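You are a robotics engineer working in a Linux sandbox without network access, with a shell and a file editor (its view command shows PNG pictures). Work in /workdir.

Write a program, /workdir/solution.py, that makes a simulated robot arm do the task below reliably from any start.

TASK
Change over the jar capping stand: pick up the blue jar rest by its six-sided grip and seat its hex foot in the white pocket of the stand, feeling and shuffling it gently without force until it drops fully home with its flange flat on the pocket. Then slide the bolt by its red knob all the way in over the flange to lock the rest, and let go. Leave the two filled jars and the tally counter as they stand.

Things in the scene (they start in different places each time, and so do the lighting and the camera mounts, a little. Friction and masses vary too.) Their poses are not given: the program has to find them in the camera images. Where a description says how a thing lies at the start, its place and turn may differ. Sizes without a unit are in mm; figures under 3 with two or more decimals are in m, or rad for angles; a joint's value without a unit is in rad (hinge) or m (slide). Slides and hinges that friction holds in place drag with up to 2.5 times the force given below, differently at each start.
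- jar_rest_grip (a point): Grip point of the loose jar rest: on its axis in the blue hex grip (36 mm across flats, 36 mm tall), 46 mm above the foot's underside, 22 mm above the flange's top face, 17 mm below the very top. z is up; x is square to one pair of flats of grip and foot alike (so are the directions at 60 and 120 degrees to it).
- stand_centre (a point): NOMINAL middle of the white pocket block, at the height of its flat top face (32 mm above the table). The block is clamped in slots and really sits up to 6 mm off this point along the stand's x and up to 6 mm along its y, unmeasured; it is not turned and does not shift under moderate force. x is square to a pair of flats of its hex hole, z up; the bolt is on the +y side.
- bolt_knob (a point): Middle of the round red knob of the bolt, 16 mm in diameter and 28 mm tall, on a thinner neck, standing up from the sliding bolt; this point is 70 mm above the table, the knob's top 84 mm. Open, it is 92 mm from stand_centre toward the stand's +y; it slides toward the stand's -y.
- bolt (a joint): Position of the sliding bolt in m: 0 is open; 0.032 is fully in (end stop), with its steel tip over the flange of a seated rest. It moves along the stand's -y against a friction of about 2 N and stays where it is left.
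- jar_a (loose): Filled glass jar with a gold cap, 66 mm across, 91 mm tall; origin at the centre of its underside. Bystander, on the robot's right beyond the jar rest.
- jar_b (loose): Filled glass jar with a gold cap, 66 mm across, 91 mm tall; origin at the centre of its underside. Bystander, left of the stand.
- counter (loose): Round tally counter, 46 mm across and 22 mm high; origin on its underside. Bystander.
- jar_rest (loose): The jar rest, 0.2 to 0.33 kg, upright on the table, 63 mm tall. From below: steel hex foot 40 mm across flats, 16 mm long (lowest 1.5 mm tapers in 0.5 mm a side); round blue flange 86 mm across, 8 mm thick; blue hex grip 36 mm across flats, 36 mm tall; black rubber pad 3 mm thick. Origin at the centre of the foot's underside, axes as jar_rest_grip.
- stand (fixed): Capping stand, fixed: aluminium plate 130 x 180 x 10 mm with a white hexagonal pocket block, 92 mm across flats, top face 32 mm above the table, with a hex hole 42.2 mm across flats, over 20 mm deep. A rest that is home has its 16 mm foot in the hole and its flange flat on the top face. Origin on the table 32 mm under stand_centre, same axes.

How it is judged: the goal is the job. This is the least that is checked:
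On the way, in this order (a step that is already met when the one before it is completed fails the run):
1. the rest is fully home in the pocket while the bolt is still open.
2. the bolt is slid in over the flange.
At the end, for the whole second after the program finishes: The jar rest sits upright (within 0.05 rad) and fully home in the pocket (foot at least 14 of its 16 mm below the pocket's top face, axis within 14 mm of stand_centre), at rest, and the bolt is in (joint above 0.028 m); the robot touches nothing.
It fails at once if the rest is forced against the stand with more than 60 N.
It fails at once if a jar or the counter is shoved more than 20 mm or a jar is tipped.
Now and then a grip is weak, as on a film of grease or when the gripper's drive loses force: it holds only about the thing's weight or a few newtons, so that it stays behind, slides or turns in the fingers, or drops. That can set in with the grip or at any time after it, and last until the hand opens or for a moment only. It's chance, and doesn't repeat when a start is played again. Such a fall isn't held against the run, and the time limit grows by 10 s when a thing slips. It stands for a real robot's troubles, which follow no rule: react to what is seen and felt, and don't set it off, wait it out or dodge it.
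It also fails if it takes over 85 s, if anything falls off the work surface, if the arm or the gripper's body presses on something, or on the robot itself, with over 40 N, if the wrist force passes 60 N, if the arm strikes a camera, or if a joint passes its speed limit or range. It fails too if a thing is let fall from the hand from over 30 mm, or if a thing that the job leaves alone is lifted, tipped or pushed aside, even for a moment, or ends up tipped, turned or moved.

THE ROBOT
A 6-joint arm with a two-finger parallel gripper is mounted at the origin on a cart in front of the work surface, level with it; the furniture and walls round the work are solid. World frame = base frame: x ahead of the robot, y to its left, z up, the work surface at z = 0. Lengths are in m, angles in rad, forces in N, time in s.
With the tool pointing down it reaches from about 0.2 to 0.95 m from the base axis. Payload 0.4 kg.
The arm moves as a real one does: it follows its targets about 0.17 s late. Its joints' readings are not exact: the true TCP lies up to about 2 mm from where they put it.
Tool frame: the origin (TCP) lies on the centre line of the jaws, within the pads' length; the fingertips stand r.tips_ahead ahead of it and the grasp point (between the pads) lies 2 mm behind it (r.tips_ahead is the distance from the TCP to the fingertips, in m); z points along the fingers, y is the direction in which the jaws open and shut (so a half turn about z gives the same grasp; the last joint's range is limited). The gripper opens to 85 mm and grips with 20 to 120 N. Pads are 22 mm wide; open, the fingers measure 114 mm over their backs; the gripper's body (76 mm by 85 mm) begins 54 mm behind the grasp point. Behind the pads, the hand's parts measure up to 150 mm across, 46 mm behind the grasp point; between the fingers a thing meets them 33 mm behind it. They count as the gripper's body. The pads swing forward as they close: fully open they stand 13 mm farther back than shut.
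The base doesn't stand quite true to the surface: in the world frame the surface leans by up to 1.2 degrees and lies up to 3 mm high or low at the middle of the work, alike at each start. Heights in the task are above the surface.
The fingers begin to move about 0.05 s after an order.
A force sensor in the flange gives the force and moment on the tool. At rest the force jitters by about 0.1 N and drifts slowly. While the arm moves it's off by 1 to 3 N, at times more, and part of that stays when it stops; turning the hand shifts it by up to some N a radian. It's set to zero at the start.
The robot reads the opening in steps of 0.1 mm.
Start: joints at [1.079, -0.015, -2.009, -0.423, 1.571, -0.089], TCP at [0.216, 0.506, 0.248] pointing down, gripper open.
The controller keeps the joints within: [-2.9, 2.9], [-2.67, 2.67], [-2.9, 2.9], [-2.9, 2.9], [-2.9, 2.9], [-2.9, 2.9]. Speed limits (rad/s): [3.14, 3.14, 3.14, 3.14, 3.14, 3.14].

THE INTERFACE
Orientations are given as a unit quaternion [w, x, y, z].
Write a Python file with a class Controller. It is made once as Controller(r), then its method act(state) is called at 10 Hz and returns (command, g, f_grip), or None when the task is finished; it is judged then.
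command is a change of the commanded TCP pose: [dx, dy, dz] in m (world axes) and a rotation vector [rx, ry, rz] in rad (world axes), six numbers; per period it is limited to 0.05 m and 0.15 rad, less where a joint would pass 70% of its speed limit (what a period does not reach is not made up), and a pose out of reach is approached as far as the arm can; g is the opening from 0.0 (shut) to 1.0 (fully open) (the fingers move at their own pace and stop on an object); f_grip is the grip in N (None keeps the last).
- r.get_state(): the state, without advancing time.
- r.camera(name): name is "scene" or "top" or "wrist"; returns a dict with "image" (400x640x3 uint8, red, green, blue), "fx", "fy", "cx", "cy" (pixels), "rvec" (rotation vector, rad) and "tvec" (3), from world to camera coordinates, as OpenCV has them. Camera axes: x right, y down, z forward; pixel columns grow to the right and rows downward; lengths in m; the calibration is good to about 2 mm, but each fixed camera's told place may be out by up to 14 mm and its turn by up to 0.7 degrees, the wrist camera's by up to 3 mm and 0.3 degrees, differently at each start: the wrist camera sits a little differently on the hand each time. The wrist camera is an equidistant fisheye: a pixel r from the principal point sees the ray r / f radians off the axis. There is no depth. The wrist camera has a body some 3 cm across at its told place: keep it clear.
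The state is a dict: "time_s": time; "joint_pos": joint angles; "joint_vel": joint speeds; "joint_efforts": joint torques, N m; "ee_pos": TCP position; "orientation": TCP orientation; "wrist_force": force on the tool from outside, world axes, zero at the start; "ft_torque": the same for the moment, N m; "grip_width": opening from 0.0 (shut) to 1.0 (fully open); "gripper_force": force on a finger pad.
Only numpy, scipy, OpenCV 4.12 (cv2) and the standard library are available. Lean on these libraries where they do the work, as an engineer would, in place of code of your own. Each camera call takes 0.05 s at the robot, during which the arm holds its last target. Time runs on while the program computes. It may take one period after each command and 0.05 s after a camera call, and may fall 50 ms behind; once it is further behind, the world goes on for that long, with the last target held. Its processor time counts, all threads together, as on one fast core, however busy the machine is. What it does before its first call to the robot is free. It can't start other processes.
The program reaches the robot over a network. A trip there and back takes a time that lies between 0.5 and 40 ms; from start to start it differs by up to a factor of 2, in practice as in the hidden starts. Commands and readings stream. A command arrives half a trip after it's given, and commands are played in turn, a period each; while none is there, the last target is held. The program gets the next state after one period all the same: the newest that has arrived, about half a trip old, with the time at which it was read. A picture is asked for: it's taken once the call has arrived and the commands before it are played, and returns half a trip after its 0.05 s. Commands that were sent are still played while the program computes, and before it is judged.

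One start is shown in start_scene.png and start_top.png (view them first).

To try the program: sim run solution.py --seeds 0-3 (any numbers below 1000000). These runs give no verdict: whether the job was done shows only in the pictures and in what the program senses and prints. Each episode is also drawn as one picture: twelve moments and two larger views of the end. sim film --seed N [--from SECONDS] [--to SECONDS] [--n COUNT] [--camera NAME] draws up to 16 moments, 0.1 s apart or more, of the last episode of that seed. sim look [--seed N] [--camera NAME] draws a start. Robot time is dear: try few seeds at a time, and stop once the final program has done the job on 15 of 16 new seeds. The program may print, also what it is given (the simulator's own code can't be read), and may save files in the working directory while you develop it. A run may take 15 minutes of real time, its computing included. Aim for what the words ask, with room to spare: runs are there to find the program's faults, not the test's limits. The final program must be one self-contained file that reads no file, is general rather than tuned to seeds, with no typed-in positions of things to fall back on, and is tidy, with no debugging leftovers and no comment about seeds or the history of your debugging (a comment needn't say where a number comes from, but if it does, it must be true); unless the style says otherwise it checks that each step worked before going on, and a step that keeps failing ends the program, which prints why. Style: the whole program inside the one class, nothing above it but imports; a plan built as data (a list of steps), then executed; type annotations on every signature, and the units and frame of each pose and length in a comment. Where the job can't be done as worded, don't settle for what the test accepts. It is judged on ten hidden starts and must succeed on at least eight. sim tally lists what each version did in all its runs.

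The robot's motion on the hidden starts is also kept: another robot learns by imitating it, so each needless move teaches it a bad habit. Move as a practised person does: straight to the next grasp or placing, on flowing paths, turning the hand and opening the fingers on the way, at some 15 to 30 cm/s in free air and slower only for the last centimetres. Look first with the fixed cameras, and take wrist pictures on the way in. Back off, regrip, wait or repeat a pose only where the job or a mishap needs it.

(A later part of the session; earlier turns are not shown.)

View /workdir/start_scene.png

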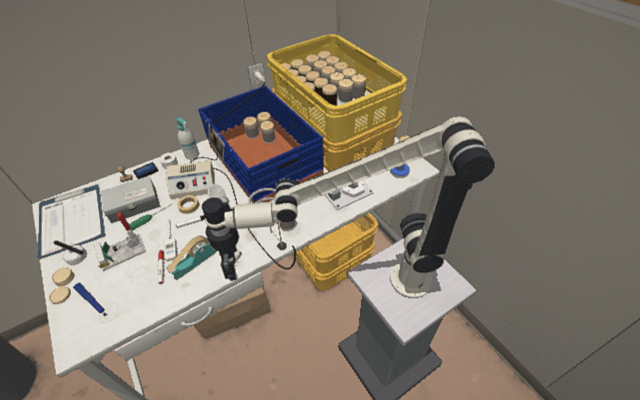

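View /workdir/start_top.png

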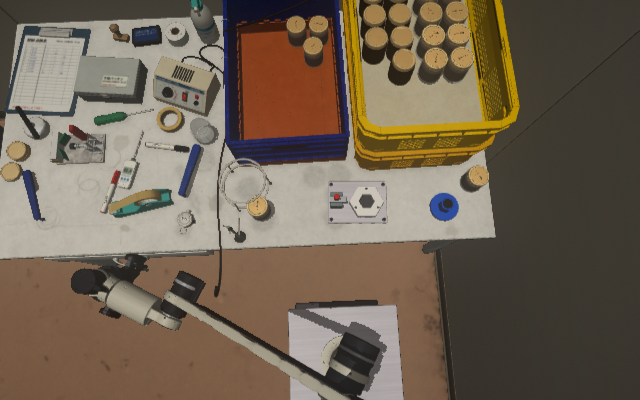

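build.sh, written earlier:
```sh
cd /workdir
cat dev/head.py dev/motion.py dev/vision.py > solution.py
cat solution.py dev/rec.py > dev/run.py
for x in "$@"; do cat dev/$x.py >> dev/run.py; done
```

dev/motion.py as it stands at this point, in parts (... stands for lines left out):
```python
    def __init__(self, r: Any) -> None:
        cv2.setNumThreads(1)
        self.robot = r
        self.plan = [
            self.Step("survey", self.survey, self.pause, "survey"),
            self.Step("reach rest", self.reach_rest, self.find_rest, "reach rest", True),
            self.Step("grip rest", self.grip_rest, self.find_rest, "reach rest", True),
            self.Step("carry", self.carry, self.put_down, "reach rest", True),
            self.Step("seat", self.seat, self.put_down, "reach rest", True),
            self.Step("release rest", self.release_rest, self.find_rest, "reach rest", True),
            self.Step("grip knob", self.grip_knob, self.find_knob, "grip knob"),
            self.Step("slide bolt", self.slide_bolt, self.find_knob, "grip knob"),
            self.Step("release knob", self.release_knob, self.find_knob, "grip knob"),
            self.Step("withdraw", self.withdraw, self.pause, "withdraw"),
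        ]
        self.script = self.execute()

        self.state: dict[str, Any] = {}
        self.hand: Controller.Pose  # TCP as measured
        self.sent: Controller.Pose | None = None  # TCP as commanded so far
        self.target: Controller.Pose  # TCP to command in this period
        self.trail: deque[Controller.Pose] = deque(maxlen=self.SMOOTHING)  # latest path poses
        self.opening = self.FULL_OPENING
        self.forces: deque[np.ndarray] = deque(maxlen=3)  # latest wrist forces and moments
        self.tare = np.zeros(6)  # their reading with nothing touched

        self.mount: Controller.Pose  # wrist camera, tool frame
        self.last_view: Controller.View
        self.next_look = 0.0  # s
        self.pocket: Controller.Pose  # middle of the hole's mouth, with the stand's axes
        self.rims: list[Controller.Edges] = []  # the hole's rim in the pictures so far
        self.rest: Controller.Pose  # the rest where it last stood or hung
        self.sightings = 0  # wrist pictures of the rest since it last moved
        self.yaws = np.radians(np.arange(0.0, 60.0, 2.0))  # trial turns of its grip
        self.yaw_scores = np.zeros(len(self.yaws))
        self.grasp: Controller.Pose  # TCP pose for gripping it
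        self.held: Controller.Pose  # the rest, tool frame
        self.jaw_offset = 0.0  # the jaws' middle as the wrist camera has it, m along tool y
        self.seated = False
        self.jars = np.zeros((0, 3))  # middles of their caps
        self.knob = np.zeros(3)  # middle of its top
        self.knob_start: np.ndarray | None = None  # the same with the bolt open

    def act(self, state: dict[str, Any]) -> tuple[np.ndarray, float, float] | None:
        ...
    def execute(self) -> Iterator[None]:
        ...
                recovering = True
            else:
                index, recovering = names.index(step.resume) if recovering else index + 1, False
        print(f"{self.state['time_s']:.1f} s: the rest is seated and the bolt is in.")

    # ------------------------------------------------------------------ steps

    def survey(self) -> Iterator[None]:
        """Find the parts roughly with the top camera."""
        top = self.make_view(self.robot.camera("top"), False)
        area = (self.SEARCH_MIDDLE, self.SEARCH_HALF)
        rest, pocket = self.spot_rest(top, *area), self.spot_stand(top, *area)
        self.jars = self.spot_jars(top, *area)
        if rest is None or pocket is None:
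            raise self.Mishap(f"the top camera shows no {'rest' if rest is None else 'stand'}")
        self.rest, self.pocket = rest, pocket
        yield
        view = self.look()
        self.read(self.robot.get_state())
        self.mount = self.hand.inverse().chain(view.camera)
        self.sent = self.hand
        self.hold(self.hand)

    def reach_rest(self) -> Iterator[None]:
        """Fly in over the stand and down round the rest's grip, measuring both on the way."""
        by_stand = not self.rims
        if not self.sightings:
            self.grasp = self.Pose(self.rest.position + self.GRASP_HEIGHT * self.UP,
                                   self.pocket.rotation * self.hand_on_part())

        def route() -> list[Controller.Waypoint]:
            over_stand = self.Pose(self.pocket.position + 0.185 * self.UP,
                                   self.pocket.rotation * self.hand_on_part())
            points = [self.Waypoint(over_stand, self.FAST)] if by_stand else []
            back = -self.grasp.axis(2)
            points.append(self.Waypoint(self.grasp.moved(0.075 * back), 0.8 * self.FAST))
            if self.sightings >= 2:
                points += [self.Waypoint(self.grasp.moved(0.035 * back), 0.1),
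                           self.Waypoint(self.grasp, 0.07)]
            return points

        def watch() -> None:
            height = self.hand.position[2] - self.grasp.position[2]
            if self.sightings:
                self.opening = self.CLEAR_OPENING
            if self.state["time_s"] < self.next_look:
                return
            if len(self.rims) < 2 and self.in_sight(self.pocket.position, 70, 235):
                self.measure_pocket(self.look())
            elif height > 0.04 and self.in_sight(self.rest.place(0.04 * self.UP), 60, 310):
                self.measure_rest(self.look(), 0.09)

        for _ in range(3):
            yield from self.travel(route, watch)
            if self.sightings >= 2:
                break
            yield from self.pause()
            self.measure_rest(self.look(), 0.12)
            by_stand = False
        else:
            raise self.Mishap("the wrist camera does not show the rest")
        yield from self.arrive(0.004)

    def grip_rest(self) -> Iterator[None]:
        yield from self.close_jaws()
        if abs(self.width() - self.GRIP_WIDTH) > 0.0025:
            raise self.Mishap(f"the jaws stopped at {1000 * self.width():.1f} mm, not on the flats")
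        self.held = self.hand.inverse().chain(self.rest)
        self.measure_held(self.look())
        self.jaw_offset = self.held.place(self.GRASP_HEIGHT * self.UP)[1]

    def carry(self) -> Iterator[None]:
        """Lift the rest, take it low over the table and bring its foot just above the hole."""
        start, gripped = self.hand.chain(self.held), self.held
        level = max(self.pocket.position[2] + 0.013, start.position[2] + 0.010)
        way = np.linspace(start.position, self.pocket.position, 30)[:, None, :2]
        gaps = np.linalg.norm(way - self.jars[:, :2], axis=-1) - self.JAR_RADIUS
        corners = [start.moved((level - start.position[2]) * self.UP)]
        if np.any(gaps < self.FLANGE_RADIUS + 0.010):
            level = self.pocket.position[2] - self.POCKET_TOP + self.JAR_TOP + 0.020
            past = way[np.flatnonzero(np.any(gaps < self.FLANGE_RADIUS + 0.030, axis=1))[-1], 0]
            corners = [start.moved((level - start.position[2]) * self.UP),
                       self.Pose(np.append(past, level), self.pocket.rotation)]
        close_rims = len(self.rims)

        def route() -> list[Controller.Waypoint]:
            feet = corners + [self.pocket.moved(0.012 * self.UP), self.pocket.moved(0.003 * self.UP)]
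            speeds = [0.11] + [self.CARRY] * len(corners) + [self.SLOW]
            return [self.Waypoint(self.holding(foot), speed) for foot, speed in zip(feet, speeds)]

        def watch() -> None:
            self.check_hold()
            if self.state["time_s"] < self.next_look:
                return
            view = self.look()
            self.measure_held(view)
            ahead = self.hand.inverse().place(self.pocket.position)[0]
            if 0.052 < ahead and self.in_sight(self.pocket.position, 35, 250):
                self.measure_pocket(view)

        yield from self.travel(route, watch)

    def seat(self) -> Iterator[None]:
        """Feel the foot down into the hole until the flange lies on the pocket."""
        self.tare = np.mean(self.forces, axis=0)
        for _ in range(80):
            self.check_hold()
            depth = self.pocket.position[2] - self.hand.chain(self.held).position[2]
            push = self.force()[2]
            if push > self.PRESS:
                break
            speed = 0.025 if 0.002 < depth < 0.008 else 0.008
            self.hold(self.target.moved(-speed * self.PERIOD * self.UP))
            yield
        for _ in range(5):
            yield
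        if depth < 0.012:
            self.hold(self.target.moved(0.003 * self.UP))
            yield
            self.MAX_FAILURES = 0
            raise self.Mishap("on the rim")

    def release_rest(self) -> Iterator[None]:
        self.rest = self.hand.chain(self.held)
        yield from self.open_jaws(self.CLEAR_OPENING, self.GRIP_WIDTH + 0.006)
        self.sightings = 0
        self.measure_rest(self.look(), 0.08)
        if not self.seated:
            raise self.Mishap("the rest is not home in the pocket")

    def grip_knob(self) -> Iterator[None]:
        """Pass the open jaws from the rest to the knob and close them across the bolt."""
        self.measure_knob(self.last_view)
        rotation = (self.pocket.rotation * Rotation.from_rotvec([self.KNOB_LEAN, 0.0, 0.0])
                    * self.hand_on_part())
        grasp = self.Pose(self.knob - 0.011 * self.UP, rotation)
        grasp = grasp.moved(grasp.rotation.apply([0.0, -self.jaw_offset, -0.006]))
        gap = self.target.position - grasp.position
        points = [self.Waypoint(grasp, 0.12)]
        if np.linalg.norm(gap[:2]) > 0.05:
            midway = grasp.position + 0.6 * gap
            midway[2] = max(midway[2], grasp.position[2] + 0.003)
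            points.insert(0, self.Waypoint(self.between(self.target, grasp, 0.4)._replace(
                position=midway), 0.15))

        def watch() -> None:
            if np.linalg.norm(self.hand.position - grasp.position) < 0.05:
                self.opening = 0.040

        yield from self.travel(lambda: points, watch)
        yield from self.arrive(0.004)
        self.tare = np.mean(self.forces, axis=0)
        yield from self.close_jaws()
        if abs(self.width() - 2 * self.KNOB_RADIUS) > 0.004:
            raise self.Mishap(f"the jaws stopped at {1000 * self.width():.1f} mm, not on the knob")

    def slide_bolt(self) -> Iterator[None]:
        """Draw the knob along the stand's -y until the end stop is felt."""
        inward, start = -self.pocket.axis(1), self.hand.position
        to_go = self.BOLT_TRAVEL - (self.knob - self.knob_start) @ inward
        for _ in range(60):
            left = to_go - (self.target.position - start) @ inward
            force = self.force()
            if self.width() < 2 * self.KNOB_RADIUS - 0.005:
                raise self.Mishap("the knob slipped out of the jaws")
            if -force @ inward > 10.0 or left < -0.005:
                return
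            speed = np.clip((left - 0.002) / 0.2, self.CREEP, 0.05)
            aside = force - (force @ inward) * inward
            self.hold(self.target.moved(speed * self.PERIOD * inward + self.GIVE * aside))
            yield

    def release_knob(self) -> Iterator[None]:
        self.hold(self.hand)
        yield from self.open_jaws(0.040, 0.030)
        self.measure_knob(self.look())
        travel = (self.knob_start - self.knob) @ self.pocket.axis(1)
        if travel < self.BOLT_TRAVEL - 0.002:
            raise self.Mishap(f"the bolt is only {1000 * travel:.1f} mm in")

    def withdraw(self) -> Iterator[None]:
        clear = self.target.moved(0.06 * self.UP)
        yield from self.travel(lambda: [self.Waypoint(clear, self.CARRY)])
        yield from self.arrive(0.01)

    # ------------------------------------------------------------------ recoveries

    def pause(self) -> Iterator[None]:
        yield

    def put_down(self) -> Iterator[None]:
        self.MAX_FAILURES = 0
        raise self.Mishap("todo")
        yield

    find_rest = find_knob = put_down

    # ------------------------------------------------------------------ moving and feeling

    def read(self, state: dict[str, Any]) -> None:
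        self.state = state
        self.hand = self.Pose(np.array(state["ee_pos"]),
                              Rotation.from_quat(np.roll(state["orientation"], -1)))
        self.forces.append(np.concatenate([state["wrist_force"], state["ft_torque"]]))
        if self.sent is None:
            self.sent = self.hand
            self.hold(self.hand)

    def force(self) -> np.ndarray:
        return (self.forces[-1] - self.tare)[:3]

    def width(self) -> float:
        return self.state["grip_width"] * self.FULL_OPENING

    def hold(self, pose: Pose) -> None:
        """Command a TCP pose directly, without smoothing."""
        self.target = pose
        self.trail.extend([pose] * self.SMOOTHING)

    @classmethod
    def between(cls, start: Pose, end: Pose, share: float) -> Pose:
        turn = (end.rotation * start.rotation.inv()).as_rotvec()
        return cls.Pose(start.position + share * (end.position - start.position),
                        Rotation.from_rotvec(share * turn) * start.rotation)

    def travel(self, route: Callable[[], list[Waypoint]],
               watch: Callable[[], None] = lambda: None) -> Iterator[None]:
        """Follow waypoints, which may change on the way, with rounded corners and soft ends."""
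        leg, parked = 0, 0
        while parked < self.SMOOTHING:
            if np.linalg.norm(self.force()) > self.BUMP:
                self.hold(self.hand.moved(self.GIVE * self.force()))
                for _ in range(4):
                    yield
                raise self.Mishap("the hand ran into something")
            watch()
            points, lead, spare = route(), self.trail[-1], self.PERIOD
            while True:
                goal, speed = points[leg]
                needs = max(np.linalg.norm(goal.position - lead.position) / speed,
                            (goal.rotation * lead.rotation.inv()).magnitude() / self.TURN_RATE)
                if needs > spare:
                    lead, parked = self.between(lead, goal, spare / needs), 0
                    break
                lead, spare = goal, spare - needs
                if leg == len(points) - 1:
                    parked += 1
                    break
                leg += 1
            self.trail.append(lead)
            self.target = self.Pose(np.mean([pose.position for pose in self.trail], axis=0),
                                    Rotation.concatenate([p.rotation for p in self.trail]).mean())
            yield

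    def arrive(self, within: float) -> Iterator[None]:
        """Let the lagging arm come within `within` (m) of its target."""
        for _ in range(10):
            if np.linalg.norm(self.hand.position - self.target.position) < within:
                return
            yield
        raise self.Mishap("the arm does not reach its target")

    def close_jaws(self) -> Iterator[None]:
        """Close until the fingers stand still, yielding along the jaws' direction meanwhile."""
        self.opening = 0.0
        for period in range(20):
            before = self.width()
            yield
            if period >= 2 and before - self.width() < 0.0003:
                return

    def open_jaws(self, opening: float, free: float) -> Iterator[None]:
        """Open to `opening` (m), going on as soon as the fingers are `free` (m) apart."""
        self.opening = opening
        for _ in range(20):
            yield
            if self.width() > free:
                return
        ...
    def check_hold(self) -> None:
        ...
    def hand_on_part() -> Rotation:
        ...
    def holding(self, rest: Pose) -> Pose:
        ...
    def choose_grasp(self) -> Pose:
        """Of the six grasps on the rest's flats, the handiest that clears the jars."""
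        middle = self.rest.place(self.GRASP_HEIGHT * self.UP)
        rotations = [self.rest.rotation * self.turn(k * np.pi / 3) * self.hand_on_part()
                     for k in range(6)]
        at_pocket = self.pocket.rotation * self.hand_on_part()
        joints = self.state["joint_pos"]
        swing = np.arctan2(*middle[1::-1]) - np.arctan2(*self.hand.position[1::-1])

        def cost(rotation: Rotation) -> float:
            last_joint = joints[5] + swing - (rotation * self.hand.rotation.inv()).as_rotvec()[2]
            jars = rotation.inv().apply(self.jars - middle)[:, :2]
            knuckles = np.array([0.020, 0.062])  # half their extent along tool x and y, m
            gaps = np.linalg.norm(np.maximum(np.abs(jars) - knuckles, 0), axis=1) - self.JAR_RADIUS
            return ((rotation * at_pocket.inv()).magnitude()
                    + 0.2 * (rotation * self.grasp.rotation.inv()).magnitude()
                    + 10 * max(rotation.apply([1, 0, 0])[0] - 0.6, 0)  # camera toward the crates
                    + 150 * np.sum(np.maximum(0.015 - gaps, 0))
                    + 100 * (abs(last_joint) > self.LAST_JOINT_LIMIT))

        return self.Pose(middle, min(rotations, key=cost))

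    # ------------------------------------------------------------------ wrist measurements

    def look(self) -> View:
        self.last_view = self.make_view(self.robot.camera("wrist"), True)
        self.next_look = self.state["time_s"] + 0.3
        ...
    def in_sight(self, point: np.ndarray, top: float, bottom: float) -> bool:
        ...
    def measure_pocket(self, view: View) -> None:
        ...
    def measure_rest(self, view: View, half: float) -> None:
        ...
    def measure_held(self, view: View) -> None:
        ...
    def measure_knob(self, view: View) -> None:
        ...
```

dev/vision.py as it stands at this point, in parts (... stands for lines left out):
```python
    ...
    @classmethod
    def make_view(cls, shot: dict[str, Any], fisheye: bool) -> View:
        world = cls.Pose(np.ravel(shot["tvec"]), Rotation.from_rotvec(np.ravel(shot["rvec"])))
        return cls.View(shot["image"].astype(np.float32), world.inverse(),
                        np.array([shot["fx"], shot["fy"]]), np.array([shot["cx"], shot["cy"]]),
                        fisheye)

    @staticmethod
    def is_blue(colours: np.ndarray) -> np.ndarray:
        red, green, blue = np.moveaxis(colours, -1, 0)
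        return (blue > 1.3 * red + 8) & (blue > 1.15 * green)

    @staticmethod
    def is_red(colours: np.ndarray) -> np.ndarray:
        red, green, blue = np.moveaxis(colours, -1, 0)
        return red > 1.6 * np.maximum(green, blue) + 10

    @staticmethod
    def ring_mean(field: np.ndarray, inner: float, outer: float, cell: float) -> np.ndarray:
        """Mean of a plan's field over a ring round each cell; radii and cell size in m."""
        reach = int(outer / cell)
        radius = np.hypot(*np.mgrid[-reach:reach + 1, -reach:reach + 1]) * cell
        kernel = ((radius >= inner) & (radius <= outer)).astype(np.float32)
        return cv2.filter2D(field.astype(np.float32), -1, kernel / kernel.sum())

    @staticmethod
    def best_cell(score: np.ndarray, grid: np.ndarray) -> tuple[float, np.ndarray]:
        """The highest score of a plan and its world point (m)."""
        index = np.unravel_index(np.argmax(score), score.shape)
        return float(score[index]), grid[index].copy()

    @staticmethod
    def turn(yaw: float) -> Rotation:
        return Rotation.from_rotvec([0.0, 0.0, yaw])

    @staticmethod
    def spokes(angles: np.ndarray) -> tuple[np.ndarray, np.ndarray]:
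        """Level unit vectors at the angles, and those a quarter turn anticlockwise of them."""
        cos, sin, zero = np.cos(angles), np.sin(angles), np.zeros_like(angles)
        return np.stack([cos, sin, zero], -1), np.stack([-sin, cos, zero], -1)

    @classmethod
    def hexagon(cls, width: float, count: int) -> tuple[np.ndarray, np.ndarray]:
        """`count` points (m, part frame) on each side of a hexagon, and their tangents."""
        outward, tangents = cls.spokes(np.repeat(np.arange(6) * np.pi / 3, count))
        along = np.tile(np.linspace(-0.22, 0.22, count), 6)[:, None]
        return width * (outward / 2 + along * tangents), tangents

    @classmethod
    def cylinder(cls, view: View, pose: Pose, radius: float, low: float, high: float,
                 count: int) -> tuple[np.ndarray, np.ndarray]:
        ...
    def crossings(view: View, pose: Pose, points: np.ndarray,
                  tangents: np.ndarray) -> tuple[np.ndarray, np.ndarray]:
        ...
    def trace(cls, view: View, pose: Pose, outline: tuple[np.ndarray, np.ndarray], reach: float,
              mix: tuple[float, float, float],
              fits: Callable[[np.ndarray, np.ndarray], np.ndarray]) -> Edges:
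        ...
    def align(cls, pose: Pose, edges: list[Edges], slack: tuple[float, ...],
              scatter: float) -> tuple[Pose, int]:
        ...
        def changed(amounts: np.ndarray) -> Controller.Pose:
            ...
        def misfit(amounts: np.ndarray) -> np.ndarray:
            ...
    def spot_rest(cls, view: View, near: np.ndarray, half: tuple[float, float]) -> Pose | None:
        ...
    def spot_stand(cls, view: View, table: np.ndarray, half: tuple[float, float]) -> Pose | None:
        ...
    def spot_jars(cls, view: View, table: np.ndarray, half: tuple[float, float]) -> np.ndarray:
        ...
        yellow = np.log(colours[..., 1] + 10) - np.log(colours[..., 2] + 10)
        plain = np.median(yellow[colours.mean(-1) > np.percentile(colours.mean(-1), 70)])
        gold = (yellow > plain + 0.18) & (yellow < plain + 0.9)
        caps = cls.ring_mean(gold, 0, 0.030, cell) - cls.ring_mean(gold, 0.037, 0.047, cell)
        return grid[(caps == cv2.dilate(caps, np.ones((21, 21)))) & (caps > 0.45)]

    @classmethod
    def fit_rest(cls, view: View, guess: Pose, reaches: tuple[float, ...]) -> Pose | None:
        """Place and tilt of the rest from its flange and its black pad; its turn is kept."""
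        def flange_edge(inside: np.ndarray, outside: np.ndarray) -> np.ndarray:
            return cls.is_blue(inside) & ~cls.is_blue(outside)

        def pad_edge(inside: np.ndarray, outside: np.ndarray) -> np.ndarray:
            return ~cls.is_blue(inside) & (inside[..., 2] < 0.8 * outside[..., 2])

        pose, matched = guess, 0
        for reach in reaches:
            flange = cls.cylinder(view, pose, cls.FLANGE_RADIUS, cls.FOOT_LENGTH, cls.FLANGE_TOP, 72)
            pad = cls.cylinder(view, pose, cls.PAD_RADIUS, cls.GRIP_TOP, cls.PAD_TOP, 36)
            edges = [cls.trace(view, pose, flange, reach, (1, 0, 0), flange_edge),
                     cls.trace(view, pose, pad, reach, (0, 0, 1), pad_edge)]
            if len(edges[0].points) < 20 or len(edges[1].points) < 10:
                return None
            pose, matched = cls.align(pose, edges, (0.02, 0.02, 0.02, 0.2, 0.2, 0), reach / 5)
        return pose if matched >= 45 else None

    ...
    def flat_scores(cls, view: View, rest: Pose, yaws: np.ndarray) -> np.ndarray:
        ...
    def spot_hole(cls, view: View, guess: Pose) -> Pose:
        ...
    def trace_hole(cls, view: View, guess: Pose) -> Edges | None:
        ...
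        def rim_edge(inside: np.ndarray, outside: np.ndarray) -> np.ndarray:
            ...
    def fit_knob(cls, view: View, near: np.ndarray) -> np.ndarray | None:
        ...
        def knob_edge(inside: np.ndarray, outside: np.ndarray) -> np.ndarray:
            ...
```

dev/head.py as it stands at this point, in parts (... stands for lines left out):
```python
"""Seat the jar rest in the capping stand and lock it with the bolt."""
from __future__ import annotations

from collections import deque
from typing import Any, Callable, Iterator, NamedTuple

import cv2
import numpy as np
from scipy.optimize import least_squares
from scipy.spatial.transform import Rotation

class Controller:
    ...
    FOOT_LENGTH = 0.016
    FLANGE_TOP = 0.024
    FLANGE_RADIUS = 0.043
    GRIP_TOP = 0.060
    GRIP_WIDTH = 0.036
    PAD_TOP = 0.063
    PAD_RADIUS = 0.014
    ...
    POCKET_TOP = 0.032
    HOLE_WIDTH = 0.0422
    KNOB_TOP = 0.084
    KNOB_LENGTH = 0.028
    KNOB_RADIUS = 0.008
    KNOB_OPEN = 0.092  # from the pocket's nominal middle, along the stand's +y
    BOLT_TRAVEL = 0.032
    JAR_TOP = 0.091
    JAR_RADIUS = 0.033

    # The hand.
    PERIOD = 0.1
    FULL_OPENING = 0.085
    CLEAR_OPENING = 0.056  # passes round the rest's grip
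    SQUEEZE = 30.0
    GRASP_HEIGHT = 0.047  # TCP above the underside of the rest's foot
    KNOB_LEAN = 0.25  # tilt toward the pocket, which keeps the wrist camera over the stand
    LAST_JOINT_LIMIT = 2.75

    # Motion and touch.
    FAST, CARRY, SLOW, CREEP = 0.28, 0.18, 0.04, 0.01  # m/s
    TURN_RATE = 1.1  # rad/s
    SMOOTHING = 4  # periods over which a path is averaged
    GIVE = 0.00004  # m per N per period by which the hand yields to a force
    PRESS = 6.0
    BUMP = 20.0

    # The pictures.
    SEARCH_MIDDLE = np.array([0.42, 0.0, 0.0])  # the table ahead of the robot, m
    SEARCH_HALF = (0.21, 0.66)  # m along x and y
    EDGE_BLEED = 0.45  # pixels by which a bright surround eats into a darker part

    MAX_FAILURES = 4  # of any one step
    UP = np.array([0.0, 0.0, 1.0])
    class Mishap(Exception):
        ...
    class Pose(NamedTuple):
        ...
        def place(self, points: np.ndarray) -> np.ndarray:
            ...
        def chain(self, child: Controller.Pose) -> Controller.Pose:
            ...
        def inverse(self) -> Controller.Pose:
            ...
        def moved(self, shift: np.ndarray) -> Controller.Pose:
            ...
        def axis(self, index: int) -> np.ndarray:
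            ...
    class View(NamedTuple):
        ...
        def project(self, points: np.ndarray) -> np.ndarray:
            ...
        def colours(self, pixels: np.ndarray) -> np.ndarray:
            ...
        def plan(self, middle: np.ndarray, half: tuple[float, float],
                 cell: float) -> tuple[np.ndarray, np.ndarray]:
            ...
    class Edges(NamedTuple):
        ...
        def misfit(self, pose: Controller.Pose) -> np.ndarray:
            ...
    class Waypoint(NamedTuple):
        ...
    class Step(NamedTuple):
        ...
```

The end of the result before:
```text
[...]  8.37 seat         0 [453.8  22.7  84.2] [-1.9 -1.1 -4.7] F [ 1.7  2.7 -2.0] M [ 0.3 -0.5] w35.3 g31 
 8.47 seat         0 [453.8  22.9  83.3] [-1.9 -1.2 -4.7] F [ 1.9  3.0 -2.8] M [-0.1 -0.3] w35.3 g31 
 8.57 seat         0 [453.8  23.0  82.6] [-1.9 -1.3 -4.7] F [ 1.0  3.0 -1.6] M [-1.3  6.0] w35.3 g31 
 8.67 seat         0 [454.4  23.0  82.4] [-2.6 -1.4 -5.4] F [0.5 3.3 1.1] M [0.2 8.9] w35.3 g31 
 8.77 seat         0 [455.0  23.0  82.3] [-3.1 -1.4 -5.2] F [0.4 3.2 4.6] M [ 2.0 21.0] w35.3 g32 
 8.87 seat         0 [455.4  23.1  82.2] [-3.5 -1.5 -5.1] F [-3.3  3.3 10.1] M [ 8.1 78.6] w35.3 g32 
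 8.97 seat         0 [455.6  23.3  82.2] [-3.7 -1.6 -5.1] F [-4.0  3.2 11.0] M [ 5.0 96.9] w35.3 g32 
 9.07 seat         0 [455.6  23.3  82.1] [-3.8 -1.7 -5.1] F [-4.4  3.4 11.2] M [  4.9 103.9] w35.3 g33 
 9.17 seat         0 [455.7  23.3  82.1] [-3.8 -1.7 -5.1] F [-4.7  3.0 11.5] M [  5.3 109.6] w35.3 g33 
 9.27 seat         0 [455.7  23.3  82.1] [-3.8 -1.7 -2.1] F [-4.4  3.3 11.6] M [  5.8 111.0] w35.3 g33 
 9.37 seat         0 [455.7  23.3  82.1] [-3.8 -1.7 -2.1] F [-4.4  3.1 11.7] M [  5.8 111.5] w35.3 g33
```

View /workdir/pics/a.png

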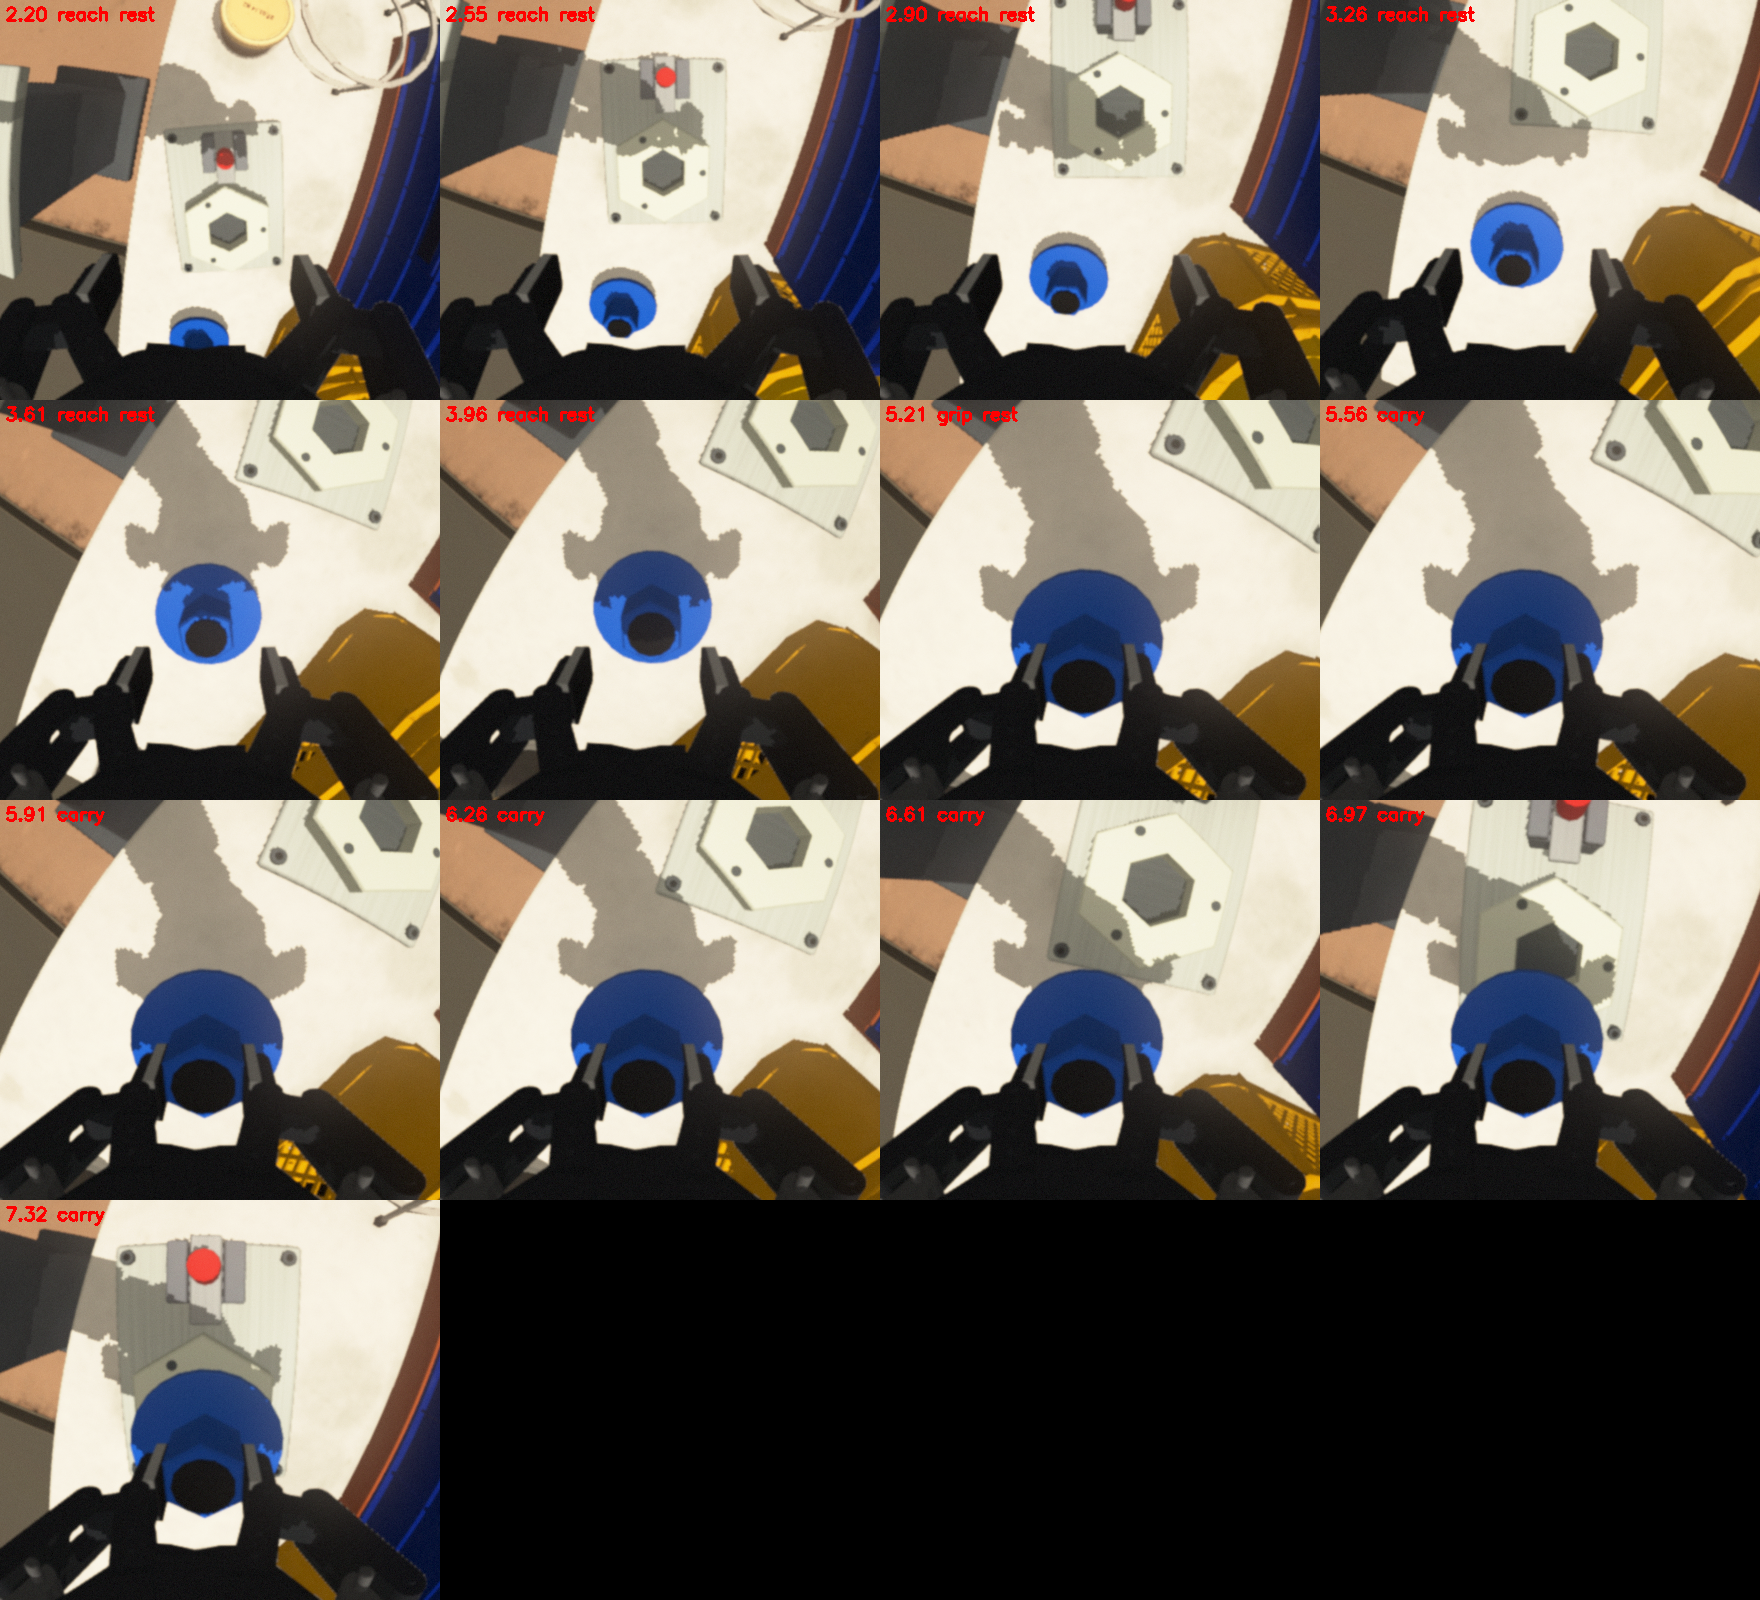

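```bash
cd /workdir; cat > dev/ed.py <<'E'
import re
def method(path,name,new):
    s=open(path).read()
    m=re.search(r'^(    @\w+\n)?    def %s\(.*?(?=^\n    (def |@|# ---|class )|\Z)'%name,s,re.S|re.M)
    assert m,name
    open(path,'w').write(s[:m.start()]+new.strip('\n')+'\n'+('\n' if m.end()==len(s) else '')+s[m.end():])
def sub(path,a,b):
    s=open(path).read(); assert s.count(a)==1,(a,s.count(a)); open(path,'w').write(s.replace(a,b))
M='dev/motion.py';H='dev/head.py';V='dev/vision.py'
E
cat > dev/e1.py <<'E'
from ed import *
method(M,'survey','''
    def survey(self) -> Iterator[None]:
        """Find the parts roughly with the top camera, while the arm settles on its target."""
        yield
        top = self.make_view(self.robot.camera("top"), False)
        area = (self.SEARCH_MIDDLE, self.SEARCH_HALF)
        rest, pocket = self.spot_rest(top, *area), self.spot_stand(top, *area)
        self.jars = self.spot_jars(top, *area)
        if rest is None or pocket is None:
            raise self.Mishap(f"the top camera shows no {'rest' if rest is None else 'stand'}")
        self.rest, self.pocket = rest, pocket
        self.grasp = self.Pose(rest.position + self.GRASP_HEIGHT * self.UP,
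                               pocket.rotation * self.HAND_ON_PART)
        yield
        yield
        view = self.look()
        self.read(self.robot.get_state())
        self.mount = self.hand.inverse().chain(view.camera)
        self.sent = self.hand
        self.hold(self.hand)
''')
method(M,'reach_rest','''
    def reach_rest(self) -> Iterator[None]:
        """Fly in over the stand and down round the rest's grip, measuring both on the way."""
        first_pass = self.hand.position[2] > self.pocket.position[2] + self.FLY_HEIGHT
        lined_up = self.lined_up()

        def route() -> list[Controller.Waypoint]:
            if lined_up:
                return [self.Waypoint(self.grasp, 0.07)]
            back = -self.grasp.axis(2)
            points = [self.Waypoint(self.grasp.moved(0.075 * back), 0.8 * self.FAST)]
            if first_pass:
                over_stand = self.Pose(self.pocket.position + self.FLY_HEIGHT * self.UP,
                                       self.pocket.rotation * self.HAND_ON_PART)
                points.insert(0, self.Waypoint(over_stand, self.FAST))
            if self.sightings >= 2:
                points += [self.Waypoint(self.grasp.moved(0.025 * back), 0.12),
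                           self.Waypoint(self.grasp, 0.08)]
            return points

        def watch() -> None:
            if self.sightings:
                self.opening = self.CLEAR_OPENING
            if self.state["time_s"] < self.next_look or lined_up:
                return
            height = self.hand.position[2] - self.grasp.position[2]
            if len(self.rims) < 2 and self.in_sight(self.pocket.position, 70, 235):
                self.measure_pocket(self.look())
            elif height > 0.05 and self.in_sight(self.rest.place(0.04 * self.UP), 60, 300):
                self.measure_rest(self.look(), 0.09)

        yield from self.travel(route, watch)
        if self.sightings < 2:
            raise self.Mishap("the wrist camera has not made out the rest")
        yield from self.arrive(0.003)
''')
method(M,'grip_rest','''
    def grip_rest(self) -> Iterator[None]:
        yield from self.close_jaws()
        if abs(self.width() - self.GRIP_WIDTH) > 0.0025:
            raise self.Mishap(f"the jaws stopped at {1000 * self.width():.1f} mm, not on the flats")
        self.held = self.gripped = self.see_held(self.look(), self.hand.inverse().chain(self.rest))
        self.jaw_offset = self.held.place(self.GRASP_HEIGHT * self.UP)[1]
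''')
method(M,'carry','''
    def carry(self) -> Iterator[None]:
        """Lift the rest, take it low over the table and bring its foot just above the hole."""
        start, lifted_from = self.hand.chain(self.held), self.hand.position
        corners = self.carry_corners(start)

        def route() -> list[Controller.Waypoint]:
            feet = corners + [self.pocket.moved(0.012 * self.UP), self.pocket.moved(0.003 * self.UP)]
            speeds = [0.11] + [self.CARRY] * len(corners) + [self.SLOW]
            return [self.Waypoint(self.holding(foot), speed) for foot, speed in zip(feet, speeds)]

        def watch() -> None:
            self.check_hold()
            moved = self.hand.position - lifted_from
            hole_shows = (self.hand.inverse().place(self.pocket.position)[0] > 0.052
                          and self.in_sight(self.pocket.position, 45, 250))
            due = self.next_look - 0.1 * hole_shows
            if self.state["time_s"] < due or np.linalg.norm(moved) < 0.008:
                return
            view = self.look()
            self.track_held(view)
            if hole_shows:
                self.measure_pocket(view)
            # Far along, the pocket is the nearest safe place for a rest that is slipping.
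            slip = np.linalg.norm(self.held.position - self.gripped.position)
            if slip > 0.006 and np.linalg.norm(moved[:2]) < 0.03:
                raise self.Mishap(f"the rest has slipped {1000 * slip:.0f} mm in the jaws")

        yield from self.travel(route, watch)
''')
method(M,'seat','''
    def seat(self) -> Iterator[None]:
        """Feel the foot down into the hole, shuffling it where it catches, until the flange lands."""
        self.tare = np.mean(self.forces, axis=0)
        caught_at: float | None = None  # height of the TCP where the foot is held up
        angle = 0.0  # along the shuffling spiral
        entered = False
        for _ in range(200):
            self.check_hold()
            if self.state["time_s"] >= self.next_look + 0.2:
                self.track_held(self.look())
            force, height = self.force(), self.hand.position[2]
            foot = self.hand.chain(self.held).position - self.pocket.position
            asked = self.pocket.position[2] - self.target.chain(self.held).position[2]
            depth, touching = -foot[2], force[2] > self.TOUCH
            if depth > self.FOOT_LENGTH - 0.004 and (touching or asked > self.FOOT_LENGTH + 0.008):
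                return
            if caught_at is None and touching:
                caught_at, angle = height, 0.0
            elif caught_at is not None and height < caught_at - 0.0018:
                caught_at, entered = None, True
            entered = entered or depth > 0.0025

            sideways = self.GIVE * self.firm(force * [1, 1, 0])
            if caught_at is not None:
                before, angle = angle, angle + min(0.7, 0.0011 / (self.SPIRAL * angle + 1e-9))
                if self.SPIRAL * angle > 0.007:
                    break
                sideways += self.spiral(angle) - self.spiral(before)
                down = self.GIVE * (self.PRESS - force[2])
            elif entered:
                down = self.PERIOD * (0.02 if asked < self.FOOT_LENGTH - 0.003 else self.CREEP)
            else:
                sideways = -0.2 * foot * [1, 1, 0]
                down = self.PERIOD * (self.CREEP if asked > -0.004 else self.SLOW)
            upright = self.between(self.target, self.holding(self.pocket), 0.0 if entered else 0.3)
            swung = upright.rotation.apply(self.held.position) - self.target.rotation.apply(
                self.held.position)
            self.hold(self.Pose(self.target.position + sideways - swung - down * self.UP,
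                                upright.rotation))
            yield
        raise self.Mishap("the foot does not find the hole")
''')
method(M,'release_rest','''
    def release_rest(self) -> Iterator[None]:
        self.rest, self.sightings = self.hand.chain(self.held), 0
        self.hold(self.hand)
        yield from self.open_jaws(self.CLEAR_OPENING, self.GRIP_WIDTH + 0.006)
        self.measure_rest(self.look(), 0.08)
        if not self.seated:
            raise self.Mishap("the rest is not home in the pocket")
''')
method(M,'grip_knob','''
    def grip_knob(self) -> Iterator[None]:
        """Pass the open jaws over to the knob and close them on it, across the bolt."""
        self.measure_knob(self.last_view)
        lean = Rotation.from_rotvec([self.KNOB_LEAN, 0.0, 0.0])
        grasp = self.Pose(self.knob - 0.010 * self.UP, self.pocket.rotation * lean * self.HAND_ON_PART)
        grasp = grasp.moved(grasp.rotation.apply([0.0, -self.jaw_offset, -0.006]))
        points = [self.Waypoint(grasp, 0.13)]
        rise = grasp.position[2] - self.target.position[2]
        if rise < -0.02:  # from above
            points.insert(0, self.Waypoint(grasp.moved(0.03 * self.UP), self.CARRY))
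        elif rise > 0.005:  # from the rest: gain the height before the bolt's guides
            early = self.between(self.target, grasp, 0.4).moved(0.7 * rise * self.UP)
            points.insert(0, self.Waypoint(early, 0.15))

        def watch() -> None:
            if np.linalg.norm(self.hand.position - grasp.position) < 0.05:
                self.opening = self.KNOB_OPENING

        yield from self.travel(lambda: points, watch)
        yield from self.arrive(0.004)
        yield from self.close_jaws()
        if abs(self.width() - 2 * self.KNOB_RADIUS) > 0.004:
            raise self.Mishap(f"the jaws stopped at {1000 * self.width():.1f} mm, not on the knob")
''')
method(M,'slide_bolt','''
    def slide_bolt(self) -> Iterator[None]:
        """Draw the knob along the stand's -y until the end stop is felt."""
        inward = -self.pocket.axis(1)
        end = self.target.position + (self.BOLT_TRAVEL - self.bolt_position()) * inward
        speed = 0.0
        while (left := (end - self.target.position) @ inward) > -0.007:
            if self.width() < 2 * self.KNOB_RADIUS - 0.005:
                raise self.Mishap("the knob slipped out of the jaws")
            force = self.force()
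            drag = -force @ inward
            at_end = (end - self.hand.position) @ inward < 0.004
            if drag > (self.END_STOP if at_end else self.BUMP):
                return
            speed = min(speed + 0.025, np.clip(left / 0.2, 0.012, 0.06))
            aside = self.GIVE * self.firm(force + drag * inward)
            self.hold(self.target.moved(speed * self.PERIOD * inward + aside))
            yield
''')
method(M,'release_knob','''
    def release_knob(self) -> Iterator[None]:
        self.hold(self.hand)
        yield from self.open_jaws(self.KNOB_OPENING, 0.026)
        self.measure_knob(self.look())
        if self.bolt_position() < self.BOLT_TRAVEL - 0.002:
            raise self.Mishap(f"the bolt is only {1000 * self.bolt_position():.1f} mm in")
''')
s=open(M).read()
a=s.index('    def put_down');b=s.index('    # ------------------------------------------------------------------ moving and')
s=s[:a]+'''    def put_down(self) -> Iterator[None]:
        """Lower the rest, if still between the jaws, until it is borne; then look for it afresh."""
        spot = self.hand.chain(self.held).position
        if np.linalg.norm((spot - self.rest.position)[:2]) < 0.05:
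            spot = self.rest.position  # where it was picked up
        elif np.linalg.norm((spot - self.pocket.position)[:2]) < 0.08:
            spot[2] = self.pocket.position[2]
        else:
            spot[2] = self.pocket.position[2] - self.POCKET_TOP + 0.010
        self.hold(self.hand)
        for _ in range(80):
            if self.width() < self.GRIP_WIDTH - 0.004 or self.force()[2] > self.PRESS:
                break
            if self.state["time_s"] >= self.next_look:
                with suppress(self.Mishap):
                    self.track_held(self.look())
            if self.hand.chain(self.held).position[2] < spot[2] + 0.002:
                break
            way = spot - self.target.chain(self.held).position
            down = self.PERIOD * np.clip(-way[2] / 0.35, self.CREEP, 0.07)
            self.hold(self.target.moved(0.3 * way * [1, 1, 0] - down * self.UP))
            yield
        self.rest = self.Pose(self.hand.chain(self.held).position, self.rest.rotation)
        self.rest.position[2] = min(self.rest.position[2], spot[2])
        yield from self.find_rest()

    def find_rest(self) -> Iterator[None]:
        """Let go and measure the rest anew: from here if the jaws still straddle it, else from above."""
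        self.sightings = 0
        yield from self.open_jaws(self.CLEAR_OPENING, self.CLEAR_OPENING - 0.006)
        for _ in range(2):
            self.measure_rest(self.look(), 0.09)
            yield
        if self.seated or self.lined_up():
            return
        level = max(self.pocket.position[2] + 0.125, self.target.position[2])
        risen = self.target.moved(-self.target.axis(2) * (level - self.target.position[2]))
        rotation = self.pocket.rotation * self.HAND_ON_PART
        for search in (0.12, 0.22):
            above = self.Pose(np.append(self.rest.position[:2], level), rotation)
            points = [self.Waypoint(risen, self.CARRY), self.Waypoint(above, self.CARRY)]
            yield from self.travel(lambda: points)
            for _ in range(4):
                self.measure_rest(self.look(), search, leaning=True)
                if self.sightings >= 2:
                    return
                yield
            top = self.make_view(self.robot.camera("top"), False)
            self.rest = self.spot_rest(top, self.SEARCH_MIDDLE, self.SEARCH_HALF) or self.rest
            level += 0.05
            risen = self.target.moved(0.05 * self.UP)
        raise self.Mishap("the rest is not to be seen standing anywhere")

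    def find_knob(self) -> Iterator[None]:
        """Let go and take a fresh picture of the knob, from higher up if it is hidden here."""
        self.hold(self.hand)
        yield from self.open_jaws(self.KNOB_OPENING, self.KNOB_OPENING - 0.006)
        try:
            self.measure_knob(self.look())
        except self.Mishap:
            above = self.Pose(self.pocket.place(np.array([0.0, 0.03, 0.11])),
                              self.pocket.rotation * self.HAND_ON_PART)
            risen = self.target.moved((above.position - self.target.position) * self.UP)
            points = [self.Waypoint(risen, self.CARRY), self.Waypoint(above, self.CARRY)]
            yield from self.travel(lambda: points)
            self.measure_knob(self.look())

'''+s[b:]
s=s.replace('''    @staticmethod
    def hand_on_part() -> Rotation:
        """The tool in a part's frame: pointing down, jaws along x, camera on the +y side."""
        return Rotation.from_matrix([[0, 1, 0], [1, 0, 0], [0, 0, -1]])

''','''    @staticmethod
    def firm(force: np.ndarray) -> np.ndarray:
        """The part of a force (N) that is beyond the sensor's unsteadiness."""
        return force * max(0.0, 1 - 1.5 / (np.linalg.norm(force) + 1e-9))

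    @classmethod
    def spiral(cls, angle: float) -> np.ndarray:
        """Level offset (m) from the middle of the shuffling spiral."""
        return cls.SPIRAL * angle * np.array([np.cos(angle), np.sin(angle), 0.0])

    # ------------------------------------------------------------------ choosing poses

    def lined_up(self) -> bool:
        """Whether the open jaws can go straight to the grasp on a well-measured rest."""
        off = self.grasp.inverse().chain(self.target)
        return (self.sightings >= 2 and abs(off.position[0]) < 0.03 and abs(off.position[1]) < 0.006
                and off.position[2] > -0.06 and off.rotation.magnitude() < 0.15)

    def carry_corners(self, start: Pose) -> list[Pose]:
        """Poses of the rest on its way: lifted clear, then turned as the pocket is."""
        way = np.linspace(start.position, self.pocket.position, 40)[:, :2]
        gaps = np.linalg.norm(way[:, None] - self.jars[:, :2], axis=-1).min(axis=1, initial=1.0)
        gaps -= self.JAR_RADIUS + self.FLANGE_RADIUS
        droop = self.FLANGE_RADIUS * np.linalg.norm(start.axis(2)[:2])
        level = max(self.pocket.position[2], start.position[2]) + 0.013 + droop
        # The turn ends early so that the hole is measured with the hand as it will be there.
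        turned = max(10, np.argmax(np.linalg.norm(way - way[-1], axis=1) < 0.11))
        if gaps.min() < 0.010:
            level = self.pocket.position[2] - self.POCKET_TOP + self.JAR_TOP + 0.020
            turned = max(turned, np.flatnonzero(gaps < 0.030)[-1])
        return [start.moved((level - start.position[2]) * self.UP),
                self.Pose(np.append(way[turned], level), self.pocket.rotation)]

''')
s=s.replace('self.hand_on_part()','self.HAND_ON_PART')
s=s.replace('''        self.held: Controller.Pose  # the rest, tool frame
''','''        self.gripped: Controller.Pose  # the rest as first gripped, tool frame
        self.held: Controller.Pose  # the rest as now held, tool frame
''')
s=s.replace('''deque(maxlen=3)  # latest wrist forces and moments
        self.tare = np.zeros(6)''','''deque(maxlen=4)  # latest wrist forces
        self.tare = np.zeros(3)''')
s=s.replace('np.concatenate([state["wrist_force"], state["ft_torque"]])','np.array(state["wrist_force"])').replace('(self.forces[-1] - self.tare)[:3]','self.forces[-1] - self.tare')
open(M,'w').write(s)
method(M,'close_jaws','''
    def close_jaws(self) -> Iterator[None]:
        """Close until the fingers stand still."""
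        self.tare = np.mean(self.forces, axis=0)
        self.opening = 0.0
        for period in range(20):
            before = self.width()
            yield
            if period >= 2 and before - self.width() < 0.0003:
                return
''')
sub(M,'''        middle = self.rest.place(self.GRASP_HEIGHT * self.UP)
        rotations = [self.rest.rotation * self.turn(k * np.pi / 3) * self.HAND_ON_PART
                     for k in range(6)]
''','''        middle = self.rest.place(self.GRASP_HEIGHT * self.UP)
        # The hand leans with a tilted rest, but only a little toward the crates behind the work.
        righted = Rotation.from_rotvec([0.0, min(0.1 - self.rest.axis(2)[0], 0.0), 0.0])
        rotations = [righted * self.rest.rotation * self.turn(k * np.pi / 3) * self.HAND_ON_PART
                     for k in range(6)]
''')
sub(M,'''        return self.Pose(middle, min(rotations, key=cost))
''','''        rotation = min(rotations, key=cost)
        return self.Pose(middle - rotation.apply([0.0, self.jaw_offset, 0.0]), rotation)
''')
method(M,'measure_rest','''
    def measure_rest(self, view: View, half: float, leaning: bool = False) -> None:
        """Update the standing rest's pose and grasp, searching within `half` (m) of the last.

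        With `leaning`, it may have come to lie against something, and tilted guesses are tried too.
        """
        spot = self.spot_rest(view, self.rest.position, (half, half))
        guesses = [self.rest] if self.sightings else []
        if spot is not None:
            guesses.append(spot)
            for axis in self.spokes(np.arange(6 * leaning) * np.pi / 3)[0]:
                tilt = Rotation.from_rotvec(0.35 * axis)
                flange = self.FLANGE_TOP * self.UP
                guesses.append(self.Pose(spot.place(flange) - tilt.apply(flange), tilt))
        rest = self.fit_first(view, guesses)
        if rest is None:
            return
        if not self.sightings or np.linalg.norm(rest.position - self.rest.position) > 0.006:
            self.sightings, self.yaw_scores = 0, np.zeros(len(self.yaws))
        self.sightings += 1
        tilt = np.arccos(rest.axis(2)[2])
        lean = Rotation.align_vectors([rest.axis(2)], [self.UP])[0]
        self.yaw_scores += self.flat_scores(view, self.Pose(rest.position, lean), self.yaws)
        yaw = np.angle(self.yaw_scores ** 8 @ np.exp(6j * self.yaws)) / 6
        self.rest = self.Pose(rest.position, lean * self.turn(yaw) if tilt > 0.06 else self.turn(yaw))
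        self.grasp = self.choose_grasp()
        off = rest.position - self.pocket.position + self.FOOT_LENGTH * self.UP
        self.seated = bool(np.linalg.norm(off[:2]) < 0.006 and off[2] < 0.004 and tilt < 0.05)
''')
method(M,'measure_held','''
    def see_held(self, view: View, guess: Pose) -> Pose:
        """The rest's pose in the tool frame; the pads keep its flats square to tool y."""
        left_behind = self.mount.chain(view.camera.inverse()).chain(self.rest)
        slid = [guess.moved(drop * self.UP) for drop in (0.012, 0.024)]
        held = self.fit_first(view._replace(camera=self.mount), [guess, left_behind, *slid])
        if held is None:
            raise self.Mishap("the rest is not to be seen between the jaws")
        axis = held.axis(2)
        swing = Rotation.from_rotvec([0.0, np.arctan2(-axis[0], -axis[2]), 0.0])
        rotation = swing * self.HAND_ON_PART.inv()
        flange = self.FLANGE_TOP * self.UP
        return self.Pose(held.place(flange) - rotation.apply(flange), rotation)

    def track_held(self, view: View) -> None:
        """Average a new picture of the held rest in, or follow it outright if it has slipped."""
        held = self.see_held(view, self.held)
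        slipped = np.linalg.norm(held.position - self.held.position) > 0.0018
        self.held = self.between(self.held, held, 1.0 if slipped else 0.25)
''')
s=open(M).read()
s+='''    def bolt_position(self) -> float:
        """How far in the bolt was last seen, m."""
        return float((self.knob_start - self.knob) @ self.pocket.axis(1))

'''
open(M,'w').write(s)
sub(V,'def fit_rest(cls, view: View, guess: Pose, reaches: tuple[float, ...]) -> Pose | None:','def fit_rest(cls, view: View, guess: Pose) -> Pose | None:')
sub(V,'''        pose, matched = guess, 0
        for reach in reaches:
''','''        pose, reach = guess, 9.0
        for _ in range(5):
''')
sub(V,'''            if len(edges[0].points) < 20 or len(edges[1].points) < 10:
                return None
            pose, matched = cls.align(pose, edges, (0.02, 0.02, 0.02, 0.2, 0.2, 0), reach / 5)
        return pose if matched >= 45 else None
''','''            if len(edges[0].points) < 15:
                return None
            pose, _ = cls.align(pose, edges, (0.02, 0.02, 0.02, 0.2, 0.2, 0), reach / 5)
            on_flange, on_pad = (np.sum(np.abs(part.misfit(pose)) < 1.0) for part in edges)
            good = on_flange >= 26 and on_pad >= 18
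            if good and reach < 3:
                return pose
            reach = 2.5 if good else 9.0
        return None

    @classmethod
    def fit_first(cls, view: View, guesses: list[Pose]) -> Pose | None:
        """The rest's pose from the first guess that leads to a good fit."""
        return next(filter(None, (cls.fit_rest(view, guess) for guess in guesses)), None)
''')
sub(H,'from typing','from contextlib import suppress\nfrom typing')
sub(H,'''    SQUEEZE = 30.0
''','''    KNOB_OPENING = 0.040
    SQUEEZE = 30.0
    # The tool in a part's frame: pointing down, jaws along x, wrist camera on the +y side.
    HAND_ON_PART = Rotation.from_matrix([[0, 1, 0], [1, 0, 0], [0, 0, -1]])
''')
sub(H,'''    FAST, CARRY, SLOW, CREEP = 0.28, 0.18, 0.04, 0.01  # m/s
    TURN_RATE = 1.1  # rad/s
''','''    FAST, CARRY, SLOW, CREEP = 0.29, 0.18, 0.04, 0.009  # m/s
    TURN_RATE = 1.3  # rad/s
    FLY_HEIGHT = 0.185  # TCP above the pocket on the way in, clear of the bench's clutter
''')
sub(H,'''0.00004  # m per N per period by which the hand yields to a force
    PRESS = 6.0
    BUMP = 20.0
''','''0.00006  # m per N per period by which the hand yields to a force
    TOUCH = 3.5  # counts as contact
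    PRESS = 5.0  # kept on the foot while shuffling
    END_STOP = 9.0  # more than the bolt's friction
    BUMP = 20.0  # stops any move
    SPIRAL = 0.00026  # m of radius per rad of the shuffle
''')
E
python3 dev/e1.py && sh dev/build.sh && sim run dev/run.py --seeds 1
```

```text
seed 1: ran (26.88 s)
  peaks (forces smoothed over 0.04 s; joint_speed as a share of its limit): {'wrist_N': 49.43, 'joint_speed': 0.35}
  printed:
    5.6 s, reach rest: the arm does not reach its target
    15.2 s, release knob: the bolt is only 28.0 mm in
    17.7 s, release knob: the bolt is only 28.0 mm in
    20.3 s, release knob: the bolt is only 27.9 mm in
    22.9 s, release knob: the bolt is only 28.0 mm in
    25.5 s, release knob: the bolt is only 28.0 mm in
    Giving up: 'release knob' keeps failing.
    data/run_178310.pkl
seed 1 drawn, picture: /workdir/pics/film_6_1.png
1 run
```

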